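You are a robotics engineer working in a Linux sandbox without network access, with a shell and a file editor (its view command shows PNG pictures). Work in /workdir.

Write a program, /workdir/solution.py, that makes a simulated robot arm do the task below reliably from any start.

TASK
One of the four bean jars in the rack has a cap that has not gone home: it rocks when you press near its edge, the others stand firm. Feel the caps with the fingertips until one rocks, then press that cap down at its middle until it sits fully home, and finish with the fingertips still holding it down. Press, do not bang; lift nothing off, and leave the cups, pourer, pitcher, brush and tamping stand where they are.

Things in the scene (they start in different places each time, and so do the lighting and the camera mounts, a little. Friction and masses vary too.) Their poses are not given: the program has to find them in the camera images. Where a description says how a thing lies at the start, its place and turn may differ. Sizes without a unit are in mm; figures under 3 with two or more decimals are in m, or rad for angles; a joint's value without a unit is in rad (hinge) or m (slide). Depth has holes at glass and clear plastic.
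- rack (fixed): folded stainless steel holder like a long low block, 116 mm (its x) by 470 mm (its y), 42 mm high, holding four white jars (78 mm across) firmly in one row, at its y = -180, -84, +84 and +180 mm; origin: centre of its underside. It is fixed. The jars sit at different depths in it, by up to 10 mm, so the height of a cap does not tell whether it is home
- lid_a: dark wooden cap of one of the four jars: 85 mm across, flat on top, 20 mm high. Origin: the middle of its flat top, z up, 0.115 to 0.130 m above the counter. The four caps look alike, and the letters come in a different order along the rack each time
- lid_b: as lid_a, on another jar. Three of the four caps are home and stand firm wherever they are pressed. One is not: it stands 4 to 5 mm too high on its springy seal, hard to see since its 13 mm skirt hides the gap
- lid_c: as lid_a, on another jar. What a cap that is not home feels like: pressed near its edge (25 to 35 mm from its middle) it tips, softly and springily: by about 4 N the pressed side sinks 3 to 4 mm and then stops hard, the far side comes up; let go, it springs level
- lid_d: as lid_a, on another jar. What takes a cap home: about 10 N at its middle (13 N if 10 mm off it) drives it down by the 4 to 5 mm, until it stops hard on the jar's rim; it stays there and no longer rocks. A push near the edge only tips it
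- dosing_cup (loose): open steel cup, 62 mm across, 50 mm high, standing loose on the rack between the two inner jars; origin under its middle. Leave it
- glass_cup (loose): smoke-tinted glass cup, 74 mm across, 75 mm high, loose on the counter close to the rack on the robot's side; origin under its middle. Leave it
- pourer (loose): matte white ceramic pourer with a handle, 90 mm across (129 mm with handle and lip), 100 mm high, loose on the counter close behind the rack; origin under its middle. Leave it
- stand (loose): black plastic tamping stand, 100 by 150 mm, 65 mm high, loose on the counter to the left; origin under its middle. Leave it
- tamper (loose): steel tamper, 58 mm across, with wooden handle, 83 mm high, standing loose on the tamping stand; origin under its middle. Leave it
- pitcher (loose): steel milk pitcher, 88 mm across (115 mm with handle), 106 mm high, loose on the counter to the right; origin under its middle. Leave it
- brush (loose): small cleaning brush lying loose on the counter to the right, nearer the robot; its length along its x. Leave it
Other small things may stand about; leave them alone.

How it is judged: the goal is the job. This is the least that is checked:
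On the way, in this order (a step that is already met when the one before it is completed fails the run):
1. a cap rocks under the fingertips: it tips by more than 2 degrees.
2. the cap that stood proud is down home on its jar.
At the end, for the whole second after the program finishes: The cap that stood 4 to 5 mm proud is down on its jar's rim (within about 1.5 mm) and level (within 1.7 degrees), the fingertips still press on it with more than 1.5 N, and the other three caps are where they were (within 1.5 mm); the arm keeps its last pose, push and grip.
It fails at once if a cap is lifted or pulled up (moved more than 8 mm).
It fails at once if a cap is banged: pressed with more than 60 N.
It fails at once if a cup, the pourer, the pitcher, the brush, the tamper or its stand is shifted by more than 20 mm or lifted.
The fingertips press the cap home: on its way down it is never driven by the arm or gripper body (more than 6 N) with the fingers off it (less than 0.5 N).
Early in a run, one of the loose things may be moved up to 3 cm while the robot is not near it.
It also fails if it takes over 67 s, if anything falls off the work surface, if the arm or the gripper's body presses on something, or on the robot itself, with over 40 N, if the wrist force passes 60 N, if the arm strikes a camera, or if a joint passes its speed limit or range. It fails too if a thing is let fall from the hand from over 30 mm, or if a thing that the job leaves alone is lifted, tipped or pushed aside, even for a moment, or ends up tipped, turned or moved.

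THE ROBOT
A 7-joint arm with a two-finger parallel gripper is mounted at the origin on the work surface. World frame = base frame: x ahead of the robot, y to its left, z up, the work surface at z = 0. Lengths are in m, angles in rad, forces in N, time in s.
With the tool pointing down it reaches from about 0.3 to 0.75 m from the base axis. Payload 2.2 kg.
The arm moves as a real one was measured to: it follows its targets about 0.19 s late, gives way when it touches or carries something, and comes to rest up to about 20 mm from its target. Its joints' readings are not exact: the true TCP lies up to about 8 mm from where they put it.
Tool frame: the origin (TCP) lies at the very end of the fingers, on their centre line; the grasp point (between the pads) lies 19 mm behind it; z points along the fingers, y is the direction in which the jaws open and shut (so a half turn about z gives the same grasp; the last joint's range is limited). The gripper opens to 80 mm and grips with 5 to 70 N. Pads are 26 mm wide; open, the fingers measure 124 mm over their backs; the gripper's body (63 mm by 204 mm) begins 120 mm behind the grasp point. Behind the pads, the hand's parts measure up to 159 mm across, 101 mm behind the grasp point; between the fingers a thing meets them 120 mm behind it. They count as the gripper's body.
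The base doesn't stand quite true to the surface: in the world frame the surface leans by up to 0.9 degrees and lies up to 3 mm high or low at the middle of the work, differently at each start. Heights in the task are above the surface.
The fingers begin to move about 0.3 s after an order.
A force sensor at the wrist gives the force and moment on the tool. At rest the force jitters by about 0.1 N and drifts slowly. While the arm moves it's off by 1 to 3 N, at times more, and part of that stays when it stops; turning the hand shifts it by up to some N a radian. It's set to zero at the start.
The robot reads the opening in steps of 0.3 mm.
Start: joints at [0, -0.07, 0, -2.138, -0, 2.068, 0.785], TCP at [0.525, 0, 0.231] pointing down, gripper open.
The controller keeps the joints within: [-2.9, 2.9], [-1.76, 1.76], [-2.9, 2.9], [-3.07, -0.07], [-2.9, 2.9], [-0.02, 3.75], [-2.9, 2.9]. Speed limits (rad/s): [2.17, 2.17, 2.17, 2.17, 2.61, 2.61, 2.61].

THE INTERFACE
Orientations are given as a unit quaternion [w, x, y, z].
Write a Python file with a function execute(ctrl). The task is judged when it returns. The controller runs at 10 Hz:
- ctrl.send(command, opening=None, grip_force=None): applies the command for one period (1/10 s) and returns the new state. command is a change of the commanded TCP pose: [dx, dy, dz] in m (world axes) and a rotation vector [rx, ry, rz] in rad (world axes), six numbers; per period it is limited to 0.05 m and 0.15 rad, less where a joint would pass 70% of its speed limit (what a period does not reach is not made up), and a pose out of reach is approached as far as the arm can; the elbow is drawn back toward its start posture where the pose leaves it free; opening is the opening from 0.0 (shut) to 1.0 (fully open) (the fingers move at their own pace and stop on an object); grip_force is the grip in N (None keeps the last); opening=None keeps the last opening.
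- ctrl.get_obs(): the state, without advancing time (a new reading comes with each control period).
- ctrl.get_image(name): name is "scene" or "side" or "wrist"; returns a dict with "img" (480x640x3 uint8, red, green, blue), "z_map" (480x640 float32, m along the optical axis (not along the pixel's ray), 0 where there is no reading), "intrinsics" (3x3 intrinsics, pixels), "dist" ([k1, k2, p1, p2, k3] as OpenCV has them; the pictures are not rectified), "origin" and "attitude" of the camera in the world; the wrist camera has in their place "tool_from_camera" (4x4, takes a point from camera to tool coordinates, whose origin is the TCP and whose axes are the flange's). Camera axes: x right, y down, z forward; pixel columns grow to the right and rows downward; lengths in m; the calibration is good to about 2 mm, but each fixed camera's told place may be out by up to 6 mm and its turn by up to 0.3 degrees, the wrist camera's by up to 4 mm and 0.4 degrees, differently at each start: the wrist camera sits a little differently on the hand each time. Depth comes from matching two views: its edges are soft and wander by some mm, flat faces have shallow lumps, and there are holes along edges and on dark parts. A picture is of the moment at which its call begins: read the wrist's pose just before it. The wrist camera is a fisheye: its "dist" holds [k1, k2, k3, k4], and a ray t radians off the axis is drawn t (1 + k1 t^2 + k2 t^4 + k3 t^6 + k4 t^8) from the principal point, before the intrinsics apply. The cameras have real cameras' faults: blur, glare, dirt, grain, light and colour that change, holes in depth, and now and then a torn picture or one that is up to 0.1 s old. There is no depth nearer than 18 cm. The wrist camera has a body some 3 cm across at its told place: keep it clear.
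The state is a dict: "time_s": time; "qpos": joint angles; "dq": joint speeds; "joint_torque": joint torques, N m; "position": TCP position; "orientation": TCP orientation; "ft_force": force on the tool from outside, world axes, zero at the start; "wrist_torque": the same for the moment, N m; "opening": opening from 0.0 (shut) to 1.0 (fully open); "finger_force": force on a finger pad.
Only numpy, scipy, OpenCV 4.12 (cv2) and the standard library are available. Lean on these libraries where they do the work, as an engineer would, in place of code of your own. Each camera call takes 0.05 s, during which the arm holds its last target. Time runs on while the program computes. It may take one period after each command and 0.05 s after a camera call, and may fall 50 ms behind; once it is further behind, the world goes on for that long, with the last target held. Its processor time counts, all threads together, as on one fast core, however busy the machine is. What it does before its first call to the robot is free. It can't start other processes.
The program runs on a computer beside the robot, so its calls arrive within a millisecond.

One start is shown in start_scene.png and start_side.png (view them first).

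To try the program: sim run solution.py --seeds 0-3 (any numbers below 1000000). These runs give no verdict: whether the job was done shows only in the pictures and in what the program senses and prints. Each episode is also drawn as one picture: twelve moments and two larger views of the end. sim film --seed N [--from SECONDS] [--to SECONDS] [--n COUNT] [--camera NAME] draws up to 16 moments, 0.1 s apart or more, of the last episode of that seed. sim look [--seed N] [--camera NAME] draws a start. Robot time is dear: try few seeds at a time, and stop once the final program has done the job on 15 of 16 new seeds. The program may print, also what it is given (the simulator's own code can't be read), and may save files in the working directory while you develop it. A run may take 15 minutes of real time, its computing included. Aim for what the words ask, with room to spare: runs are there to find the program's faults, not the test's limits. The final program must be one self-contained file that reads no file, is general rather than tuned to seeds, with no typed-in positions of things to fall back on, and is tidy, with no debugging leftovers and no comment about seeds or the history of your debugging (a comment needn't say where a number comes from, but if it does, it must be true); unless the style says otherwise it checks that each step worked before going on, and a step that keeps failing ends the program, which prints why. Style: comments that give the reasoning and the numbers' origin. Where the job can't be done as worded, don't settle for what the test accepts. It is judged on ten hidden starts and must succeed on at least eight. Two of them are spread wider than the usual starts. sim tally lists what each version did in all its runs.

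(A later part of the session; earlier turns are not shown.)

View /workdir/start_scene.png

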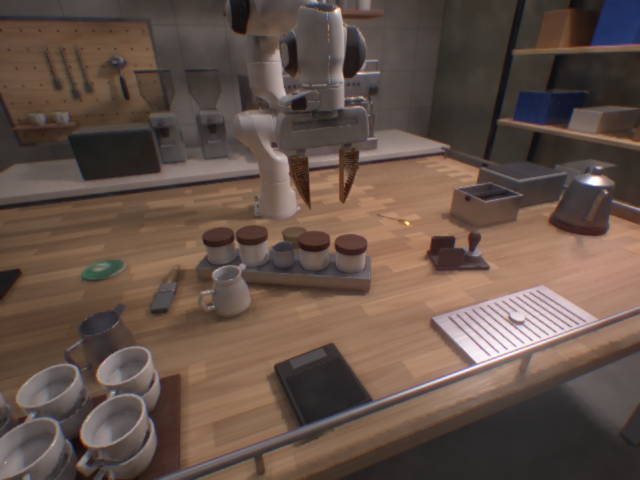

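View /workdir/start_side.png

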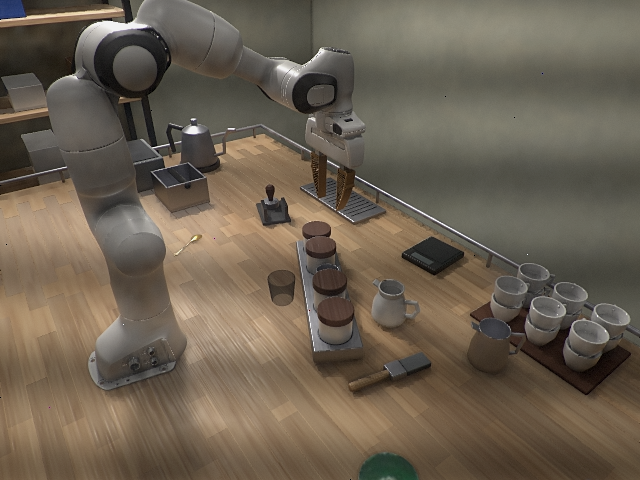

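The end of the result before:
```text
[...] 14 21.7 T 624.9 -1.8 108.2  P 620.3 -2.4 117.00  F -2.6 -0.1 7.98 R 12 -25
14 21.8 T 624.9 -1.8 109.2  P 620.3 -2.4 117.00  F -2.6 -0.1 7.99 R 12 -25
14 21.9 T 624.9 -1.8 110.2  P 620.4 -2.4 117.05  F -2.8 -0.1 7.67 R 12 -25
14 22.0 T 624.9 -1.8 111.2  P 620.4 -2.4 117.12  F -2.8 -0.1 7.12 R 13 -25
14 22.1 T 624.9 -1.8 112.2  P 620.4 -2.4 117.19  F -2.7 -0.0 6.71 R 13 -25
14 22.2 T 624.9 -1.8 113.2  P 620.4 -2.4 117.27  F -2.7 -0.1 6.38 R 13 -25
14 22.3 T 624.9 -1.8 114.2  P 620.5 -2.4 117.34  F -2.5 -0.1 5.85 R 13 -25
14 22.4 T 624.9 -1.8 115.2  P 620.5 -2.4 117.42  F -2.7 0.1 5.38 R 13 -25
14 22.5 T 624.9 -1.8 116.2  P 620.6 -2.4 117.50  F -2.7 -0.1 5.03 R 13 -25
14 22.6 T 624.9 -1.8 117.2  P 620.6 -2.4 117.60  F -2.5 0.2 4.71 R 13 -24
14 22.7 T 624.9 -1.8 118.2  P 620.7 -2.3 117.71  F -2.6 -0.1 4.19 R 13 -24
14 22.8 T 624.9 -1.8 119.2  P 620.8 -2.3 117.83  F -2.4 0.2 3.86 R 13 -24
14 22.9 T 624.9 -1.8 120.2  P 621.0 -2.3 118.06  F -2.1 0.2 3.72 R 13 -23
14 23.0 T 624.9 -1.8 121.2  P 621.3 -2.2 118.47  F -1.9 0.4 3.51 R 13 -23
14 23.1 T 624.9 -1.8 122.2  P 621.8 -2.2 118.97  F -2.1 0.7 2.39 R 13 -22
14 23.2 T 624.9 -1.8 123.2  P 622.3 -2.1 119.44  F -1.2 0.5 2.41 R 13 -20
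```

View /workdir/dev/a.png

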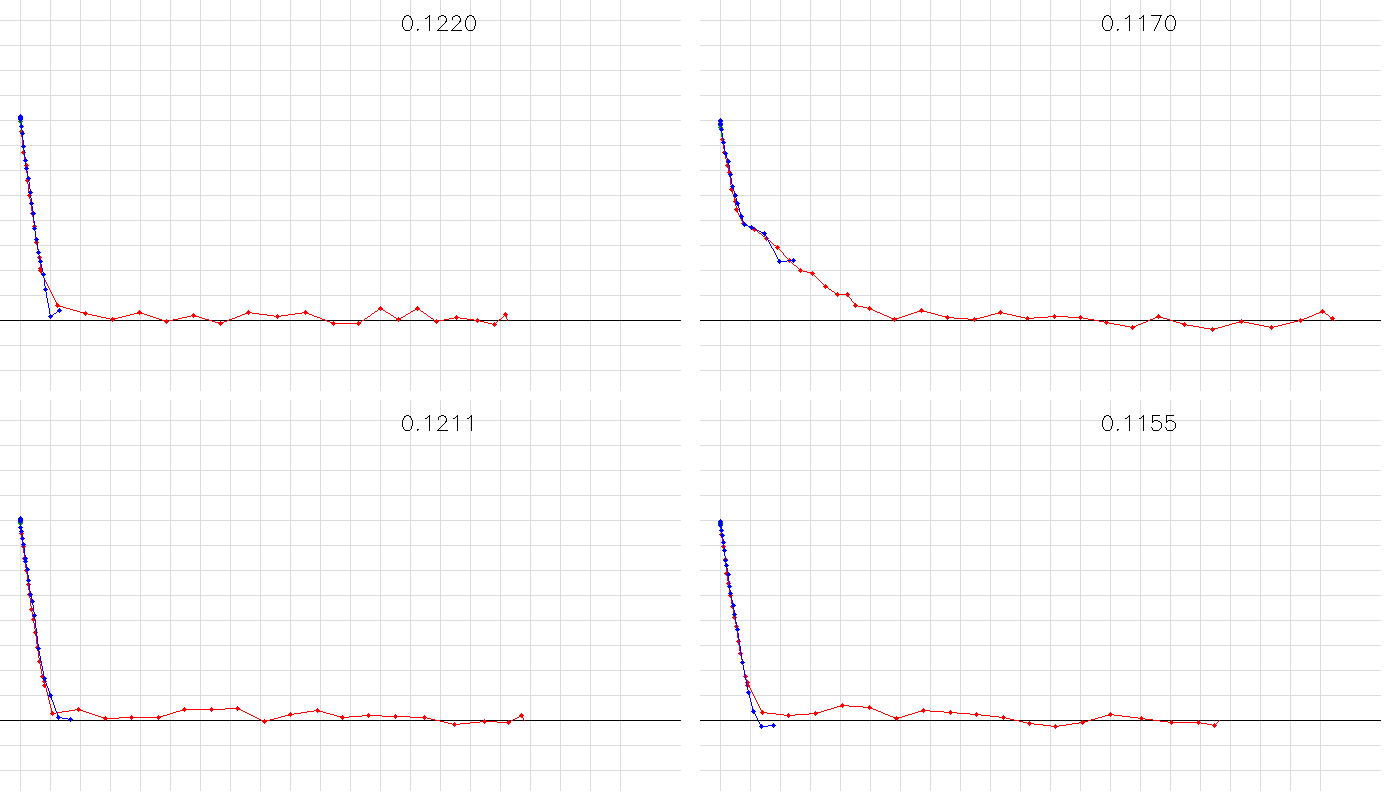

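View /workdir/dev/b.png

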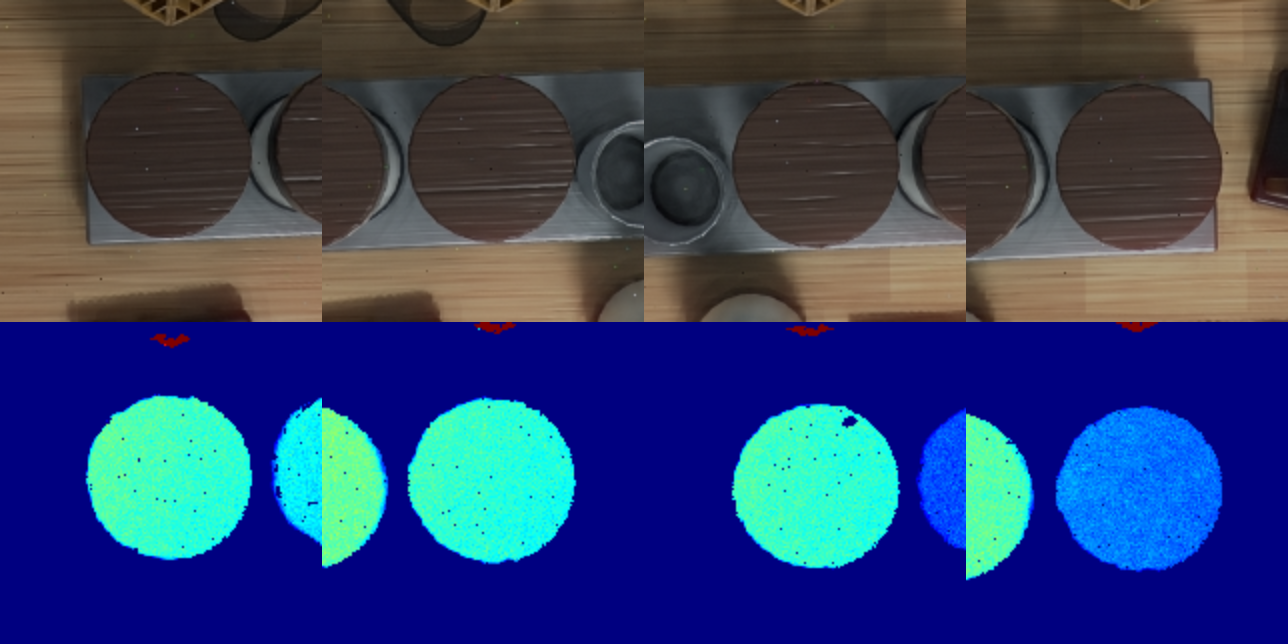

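```bash
cd /workdir; cat > solution.py <<'E'
"""Find the jar cap that rocks, press it home and hold it there.

The cameras find the row of caps. Each cap in turn is measured from close above
and pressed near its edge with the shut fingertips; how far the fingertips sink
under load tells a rocking cap from a firm one. The rocking cap is then pressed
at its middle until it has gone down and stopped hard.

Lengths are in m, forces in N. One control step lasts 0.1 s.
"""
from collections import namedtuple

import cv2
import numpy as np
from scipy.spatial.transform import Rotation

# From the task's description.
CAP_RADIUS = 0.0425
CAP_LEVEL = 0.1225                 # middle of the tops' range, 0.115 to 0.130
JAR_ROW = np.array([-0.180, -0.084, 0.084, 0.180])
EDGE_OFFSET = 0.030                # middle of the band in which a cap tips, 25 to 35 mm
TIME_LIMIT = 67.0

# The hand points down throughout, jaws along world y. The shut tips are thin
# that way, so an offset in y puts all their load at the same radius.
HAND_DOWN = Rotation.from_rotvec([np.pi, 0, 0])
# Each cap is felt on the side that faces away from its close neighbour, which
# is only 11 mm off and may stand higher.
EDGE_SIDES = (-1, 1, -1, 1)

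# The wrist camera sits 64 mm ahead of the tips and 185 mm above them. From this
# pose it is nearly over the cap, beyond its 180 mm blind range, and the fingers
# hide nothing of the cap.
LOOK_BACK = 0.055
LOOK_HEIGHT = 0.180
HOVER = 0.030                      # above a cap; the arm may rest 20 mm off its target

TOUCH_FORCE = 1.5                  # about three times the scatter measured in a slow descent
FEEL_FORCE = 7.0                   # a cap tips to its stop by 4 N; 10 N would seat it
SEAT_FORCES = (18.0, 28.0)         # 13 N seats a cap 10 mm off centre; 60 N is a bang
FIRM_GIVE = 0.00012                # m per N that the tips were measured to sink on a firm cap
# Sinking is counted from TOUCH_FORCE on and net of FIRM_GIVE. That leaves none on
# a firm cap, 2 mm or more of a rocking cap's 3 to 4 mm, and 3 mm or more of the
# 4 to 5 mm that a cap travels on its way home.
ROCK_SINK = 0.0012
SEAT_SINK = 0.0025

Press = namedtuple("Press", "heights forces spot")


class Failure(Exception):
    """A step could not be made to work; the message says why."""


def rotation(quaternion):
    return Rotation.from_quat(np.roll(quaternion, -1))


# ---------------------------------------------------------------- seeing

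class View:
    """One depth picture, with the camera's pose in the world."""

    def __init__(self, ctrl, name):
        state = ctrl.get_obs()
        self.shot = ctrl.get_image(name)
        if name == "wrist":
            tool = rotation(state["orientation"]).as_matrix()
            mount = np.asarray(self.shot["tool_from_camera"])
            self.axes = tool @ mount[:3, :3]
            self.origin = state["position"] + tool @ mount[:3, 3]
            self.project = cv2.fisheye.projectPoints
        else:
            self.axes = rotation(self.shot["attitude"]).as_matrix()
            self.origin = np.asarray(self.shot["origin"])
            self.project = cv2.projectPoints

    def heights(self, xs, ys, level):
        """Height of what is seen through each point of a level grid (NaN: no depth)."""
        x, y = np.meshgrid(xs, ys, indexing="ij")
        local = (np.stack([x, y, np.full_like(x, level)], -1) - self.origin) @ self.axes
        pixels = self.project(local.reshape(-1, 1, 3), np.zeros(3), np.zeros(3),
                              self.shot["intrinsics"], self.shot["dist"])[0]
        pixels = pixels.reshape(*x.shape, 2).astype(np.float32)
        depth = cv2.remap(self.shot["z_map"], pixels, None, cv2.INTER_NEAREST)
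        along_ray = depth / np.maximum(local[..., 2], 1e-6)
        seen = (depth > 0) & (local[..., 2] > 0)
        return np.where(seen, self.origin[2] + (level - self.origin[2]) * along_ray, np.nan)


def disc_score(heights, level, tolerance, cell):
    """How well a cap's top at this level fits each grid point; 1 is a perfect fit.

    Surface at the level counts for a cap inside its outline and against it in a
    10 mm ring around; seeing below the level counts the other way. Depth holes
    and things in front say nothing.
    """
    evidence = (np.abs(heights - level) < tolerance).astype(np.float32)
    evidence -= heights < level - tolerance
    outer = CAP_RADIUS + 0.010
    n = int(np.ceil(outer / cell))
    radius = np.hypot(*np.mgrid[-n:n + 1, -n:n + 1]) * cell
    kernel = np.select([radius < CAP_RADIUS, radius < outer], [1.0, -1.0])
    return cv2.filter2D(evidence, -1, kernel / np.abs(kernel).sum(),
                        borderType=cv2.BORDER_CONSTANT)


def find_row(ctrl):
    """Rough (x, y) of the four caps, right to left, by fitting the rack's pattern."""
    cell = 0.004
    xs, ys = np.arange(0.2, 0.85, cell), np.arange(-0.55, 0.55, cell)   # the arm's reach
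    for _ in range(3):
        # 20 mm covers the tops' range, the counter's lean and the cameras' errors.
        score = np.mean([disc_score(View(ctrl, name).heights(xs, ys, CAP_LEVEL),
                                    CAP_LEVEL, 0.020, cell)
                         for name in ("scene", "side", "wrist")], axis=0)
        fits = []
        for yaw in np.radians(np.arange(-90, 90, 1.5)):
            offsets = np.outer(JAR_ROW, [-np.sin(yaw), np.cos(yaw)])
            total = np.mean([cv2.warpAffine(score, np.array([[1, 0, -dj], [0, 1, -di]]),
                                            score.shape[::-1])
                             for di, dj in offsets / cell], axis=0)
            i, j = np.unravel_index(total.argmax(), total.shape)
            fits.append((total[i, j], offsets + [xs[i], ys[j]]))
        quality, row = max(fits, key=lambda fit: fit[0])
        # Bare counter scores below zero; each cap is confirmed from close by later.
        if quality > 0.15:
            print(f"row of caps found, fit {quality:.2f}")
            return row
    raise Failure("the row of four caps was not found in the pictures")


def fit_cap(view, guess):
    """Middle of the cap's top within 30 mm of the guess, or None if no cap fits."""
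    cell = 0.001
    span = np.arange(-85, 86) * cell
    xs, ys = guess[0] + span, guess[1] + span
    core, near = np.abs(span) < 0.025, np.abs(span) < 0.030
    heights = view.heights(xs[core], ys[core], CAP_LEVEL)
    heights = heights[np.abs(heights - CAP_LEVEL) < 0.025]
    if heights.size < 200:
        return None
    level = np.median(heights)
    score = disc_score(view.heights(xs, ys, level), level, 0.005, cell)[np.ix_(near, near)]
    if score.max() < 0.4:              # half of what a clearly seen cap scores
        return None
    # Soft depth edges flatten the peak, so take the middle of its top.
    i, j = np.nonzero(score > score.max() - 0.01)
    return np.array([xs[near][i].mean(), ys[near][j].mean(), level])


def measure_cap(arm, guess):
    """Middle of a cap's top, seen from close above.

    Measured by the wrist camera next to the spot that will be pressed, it shares
    the error of the joints' readings with the fingertips, so that error cancels.
    """
    # The second viewpoint moves glare and depth holes to other parts of the cap.
    for shift in (0.0, 0.025):
        arm.glide([guess[0] - LOOK_BACK - shift, guess[1], LOOK_HEIGHT + shift])
        last = None
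        for _ in range(4):
            middle = fit_cap(View(arm.ctrl, "wrist"), guess)
            arm.step()
            if middle is None:
                continue
            # A picture may be torn or stale, so two have to agree.
            if last is not None and np.linalg.norm(middle - last) < 0.002:
                return (middle + last) / 2
            last = middle
    raise Failure(f"no cap could be measured near {np.round(guess, 3)}")


# ---------------------------------------------------------------- moving

class Arm:
    """Moves of the shut, downward hand, each steered by the measured pose."""

    def __init__(self, ctrl):
        self.ctrl = ctrl
        self.state = ctrl.get_obs()

    @property
    def position(self):
        return np.asarray(self.state["position"])

    @property
    def force(self):
        return np.asarray(self.state["ft_force"])

    @property
    def tilt(self):
        """The turn that would bring the hand back to pointing down."""
        return (HAND_DOWN * rotation(self.state["orientation"]).inv()).as_rotvec()

    def step(self, move=(0, 0, 0), turn=(0, 0, 0)):
        self.state = self.ctrl.send([*move, *turn], opening=0.0, grip_force=40.0)

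    def settle(self):
        """Wait out twice the arm's 0.19 s lag."""
        for _ in range(4):
            self.step()

    def glide(self, goal):
        """Move through free space at about 0.15 m/s, starting and stopping gently."""
        move, turn = goal - self.position, self.tilt
        steps = int(np.linalg.norm(move) / 0.015) + 3
        for share in np.diff(0.5 - 0.5 * np.cos(np.linspace(0, np.pi, steps + 1))):
            self.step(share * move, share * turn)
        self.settle()

    def lift_off(self, level):
        """Rise straight up until the tips are seen to be clear of a cap at this level."""
        for _ in range(30):
            if self.position[2] > level + 0.008:
                self.settle()          # the lag carries the tips on to about HOVER
                return
            self.step([0, 0, 0.007])
        raise Failure("the hand did not rise off the cap")

    def press(self, spot, peaks, done=lambda press: True):
        """Come down on a spot and load it to each peak force in turn, until done.

        The tips are left pressing. Returns their heights and forces on the way.
        """
        self.glide(spot + [0, 0, HOVER])
        free, heights, forces = [self.force], [], []
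        for peak in peaks:
            for _ in range(150):
                gap = self.position[2] - spot[2]
                if gap < -0.020:       # more than the camera's error plus a cap's travel
                    raise Failure("the fingertips met no cap where one was seen")
                # The force sensor shifts with every move, so it is zeroed on the
                # way down, while the tips are surely clear of the cap.
                if gap > 0.008:
                    free.append(self.force)
                load = self.force - np.median(free[-8:], axis=0)
                heights.append(self.position[2])
                forces.append(load[2])
                if load[2] > peak:
                    break
                if load[2] < TOUCH_FORCE or gap > 0.008:
                    # Joint friction pulls a descent some mm aside: steer against
                    # it, with a gain low enough for the arm's lag.
                    sideways, turn = 0.15 * (spot - self.position)[:2], 0.1 * self.tilt
                else:
                    # In contact, yield to sideways force so the tips do not skid.
                    sideways, turn = 0.0002 * load[:2], np.zeros(3)
                # The last stretch is at 10 mm/s, which adds about 0.6 N a step on
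                # a firm cap.
                self.step([*sideways, -0.002 if gap > 0.014 else -0.001], turn)
            else:
                raise Failure(f"the push on the cap did not reach {peak:.0f} N")
            press = Press(np.array(heights), np.array(forces), self.position)
            if done(press):
                break
        return press


# ---------------------------------------------------------------- feeling

def sink(press, start_force):
    """How far the cap itself went down since the load last rose past start_force."""
    below = np.flatnonzero(press.forces < start_force)
    first = below[-1] + 1 if below.size else 0
    travel = press.heights[first] - press.heights[-1]
    return travel - FIRM_GIVE * (press.forces[-1] - press.forces[first])


def stopped_hard(press):
    """True if the last 4 N moved the cap no further, so it is on the jar's rim."""
    return sink(press, press.forces[-1] - 4.0) < 0.0004


def went_home(press):
    return sink(press, TOUCH_FORCE) > SEAT_SINK and stopped_hard(press)


def cap_rocks(arm, middle, side):
    """Press a cap near its edge, let go, and tell whether it gave way."""
    spot = middle + [0, side * EDGE_OFFSET, 0]
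    press = arm.press(spot, [FEEL_FORCE])
    arm.lift_off(middle[2])
    depth = sink(press, TOUCH_FORCE)
    print(f"  edge, {1000 * np.linalg.norm((press.spot - middle)[:2]):.0f} mm from the middle:"
          f" sank {1000 * depth:.1f} mm")
    return depth > ROCK_SINK


def seat_cap(arm, middle):
    """Press a cap at its middle and stay on it; tell whether it was felt to go home."""
    press = arm.press(middle, SEAT_FORCES, done=went_home)
    arm.settle()
    print(f"  middle, {1000 * np.linalg.norm((press.spot - middle)[:2]):.0f} mm off:"
          f" sank {1000 * sink(press, TOUCH_FORCE):.1f} mm under {press.forces[-1]:.0f} N")
    return went_home(press)


def do_task(ctrl):
    row = find_row(ctrl)
    arm = Arm(ctrl)
    for index in (0, 1, 2, 3, 3, 2, 1, 0):
        if arm.state["time_s"] > TIME_LIMIT - 18:
            break
        middle = measure_cap(arm, row[index])
        print(f"cap {index + 1} at {np.round(middle, 3)}")
        if cap_rocks(arm, middle, EDGE_SIDES[index]):
            if seat_cap(arm, middle):
                print("the cap is home and held down")
                return
            arm.lift_off(middle[2])
    raise Failure("no cap was felt to rock and go home in the time allowed")


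def execute(ctrl):
    try:
        do_task(ctrl)
    except Failure as failure:
        print(f"stopped: {failure}")
E
cat > dev/tail.py <<'E'

import pickle,time
_ex=execute
class Px:
    def __init__(s,c): s.c=c; s.L=[]; s.I=[]
    def get_obs(s): return s.c.get_obs()
    def get_image(s,n): return s.c.get_image(n)
    def send(s,*a,**k):
        o=s.c.send(*a,**k); s.L.append([o['time_s'],*a[0][:3],*o['position'],*o['ft_force'],*(HAND_DOWN*rotation(o['orientation']).inv()).as_rotvec()]); return o
def execute(ctrl):
    p=Px(ctrl); P=[]; op=Arm.press
    def pr(self,spot,*a,**k):
        r=op(self,spot,*a,**k); P.append((spot,tuple(r),ctrl.get_image('wrist')['img'])); return r
    Arm.press=pr
    _ex(p)
    pickle.dump((np.array(p.L),P),open('/workdir/dev/r_%d.pkl'%(time.time()*1000),'wb'))
E
cat solution.py dev/tail.py > dev/t.py; sim run dev/t.py --seeds 0,2,3
cat > dev/q.py <<'E'
import pickle,glob,cv2,numpy as np,sys
rows=[];pics=[]
for f in sorted(glob.glob('dev/r_*.pkl'))[-int(sys.argv[1]):]:
    L,P=pickle.load(open(f,'rb')); im=np.full((330,1400,3),255,'u1'); pic=np.zeros((260,1400,3),'u1')
    for k,(spot,r,img) in enumerate(P[:5]):
        h,F=r[:2]; ox=k*280
        for i in range(-8,9): cv2.line(im,(ox+150+i*15,0),(ox+150+i*15,325),(220,220,220) if i else (0,0,0))
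        for n in range(0,22,2): cv2.line(im,(ox+30,300-n*14),(ox+270,300-n*14),(220,220,220))
        m=h-spot[2]<0.0085; p=np.c_[ox+150+(h-spot[2])*15000,300-F*14][m].astype(np.int32)
        cv2.polylines(im,[p],False,(0,0,255))
        for q in p: cv2.circle(im,tuple(q),2,(0,0,255),-1)
        pic[:,ox:ox+280]=img[140:400,180:460,::-1]
        print(f[-8:],k,'miss',np.round((r[2]-spot)*1000,1),'noise',F[h-spot[2]>0.004].std().round(2))
    print(L[-1].round(3))
    rows.append(im);pics.append(pic)
cv2.imwrite('dev/a.png',np.vstack(rows));cv2.imwrite('dev/b.png',np.vstack(pics))
E
python3 dev/q.py 3
```

View /workdir/dev/a.png

View /workdir/dev/b.png

```text
seed 0: ran (25.49 s, 0.19 s of it while the program computed)
  peaks (forces smoothed over 0.04 s; joint_speed as a share of its limit): {'wrist_N': 19.03, 'joint_speed': 0.2}
  printed:
    row of caps found, fit 0.43
    cap 1 at [ 0.448 -0.232  0.122]
      edge, 31 mm from the middle: sank -0.0 mm
    cap 2 at [ 0.452 -0.136  0.131]
      edge, 30 mm from the middle: sank 2.2 mm
      middle, 1 mm off: sank 3.9 mm under 18 N
    the cap is home and held down
seed 2: ran (39.25 s, 0.15 s of it while the program computed)
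  peaks (forces smoothed over 0.04 s; joint_speed as a share of its limit): {'wrist_N': 18.53, 'joint_speed': 0.19}
  printed:
    row of caps found, fit 0.53
    cap 1 at [ 0.501 -0.146  0.117]
      edge, 31 mm from the middle: sank -0.0 mm
    cap 2 at [ 0.518 -0.051  0.116]
      edge, 30 mm from the middle: sank -0.0 mm
    cap 3 at [0.547 0.116 0.122]
      edge, 30 mm from the middle: sank -0.0 mm
    cap 4 at [0.564 0.211 0.126]
      edge, 31 mm from the middle: sank 2.6 mm
      middle, 1 mm off: sank 4.3 mm under 18 N
    the cap is home and held down
seed 3: ran (40.6 s, 0.2 s of it while the program computed)
  peaks (forces smoothed over 0.04 s; joint_speed as a share of its limit): {'wrist_N': 18.66, 'joint_speed': 0.2}
  printed:
    row of caps found, fit 0.49
    cap 1 at [ 0.525 -0.242  0.119]
      edge, 30 mm from the middle: sank 0.0 mm
    cap 2 at [ 0.517 -0.146  0.122]
      edge, 30 mm from the middle: sank -0.0 mm
    cap 3 at [0.505 0.023 0.121]
      edge, 30 mm from the middle: sank -0.0 mm
    cap 4 at [0.497 0.119 0.128]
      edge, 30 mm from the middle: sank 2.8 mm
      middle, 0 mm off: sank 3.8 mm under 18 N
    the cap is home and held down
seed 0 drawn, picture: /workdir/pics/film_5_0.png
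seed 2 drawn, picture: /workdir/pics/film_5_2.png
seed 3 drawn, picture: /workdir/pics/film_5_3.png
3 run
2940.pkl 0 miss [ 1.8 -1.  -3. ] noise 0.31
2940.pkl 1 miss [ 1.1 -0.1 -6.5] noise 0.16
2940.pkl 2 miss [ 0.4 -0.5 -8. ] noise 0.31
[ 2.4192e+01  0.0000e+00  0.0000e+00  0.0000e+00  4.5200e-01 -1.3700e-01
  1.2300e-01 -3.0940e+00  9.5200e-01  1.8661e+01  9.0000e-03  2.6000e-02
 -0.0000e+00]
9240.pkl 0 miss [ 1.3 -0.6 -0.2] noise 0.39
9240.pkl 1 miss [3.  0.  0.4] noise 0.32
9240.pkl 2 miss [ 0.5  0.5 -0.7] noise 0.27
9240.pkl 3 miss [ 2.9  0.8 -4. ] noise 0.23
9240.pkl 4 miss [-0.5 -0.4 -5.8] noise 0.3
[ 3.7950e+01  0.0000e+00  0.0000e+00  0.0000e+00  5.6300e-01  2.1000e-01
  1.2100e-01 -2.3250e+00 -8.1500e-01  1.8564e+01 -8.0000e-03  2.7000e-02
 -0.0000e+00]
1017.pkl 0 miss [ 0.3  0.2 -2.8] noise 0.23
1017.pkl 1 miss [ 1.8 -0.4 -2.5] noise 0.29
1017.pkl 2 miss [ 1.6  0.5 -3. ] noise 0.25
1017.pkl 3 miss [ 1.6  0.4 -6.6] noise 0.32
1017.pkl 4 miss [-0.  -0.5 -8. ] noise 0.25
[ 3.9300e+01  0.0000e+00  0.0000e+00  0.0000e+00  4.9700e-01  1.1900e-01
  1.2000e-01 -2.4150e+00 -5.1000e-01  1.8445e+01 -4.0000e-03  3.0000e-02
 -1.0000e-03]
```

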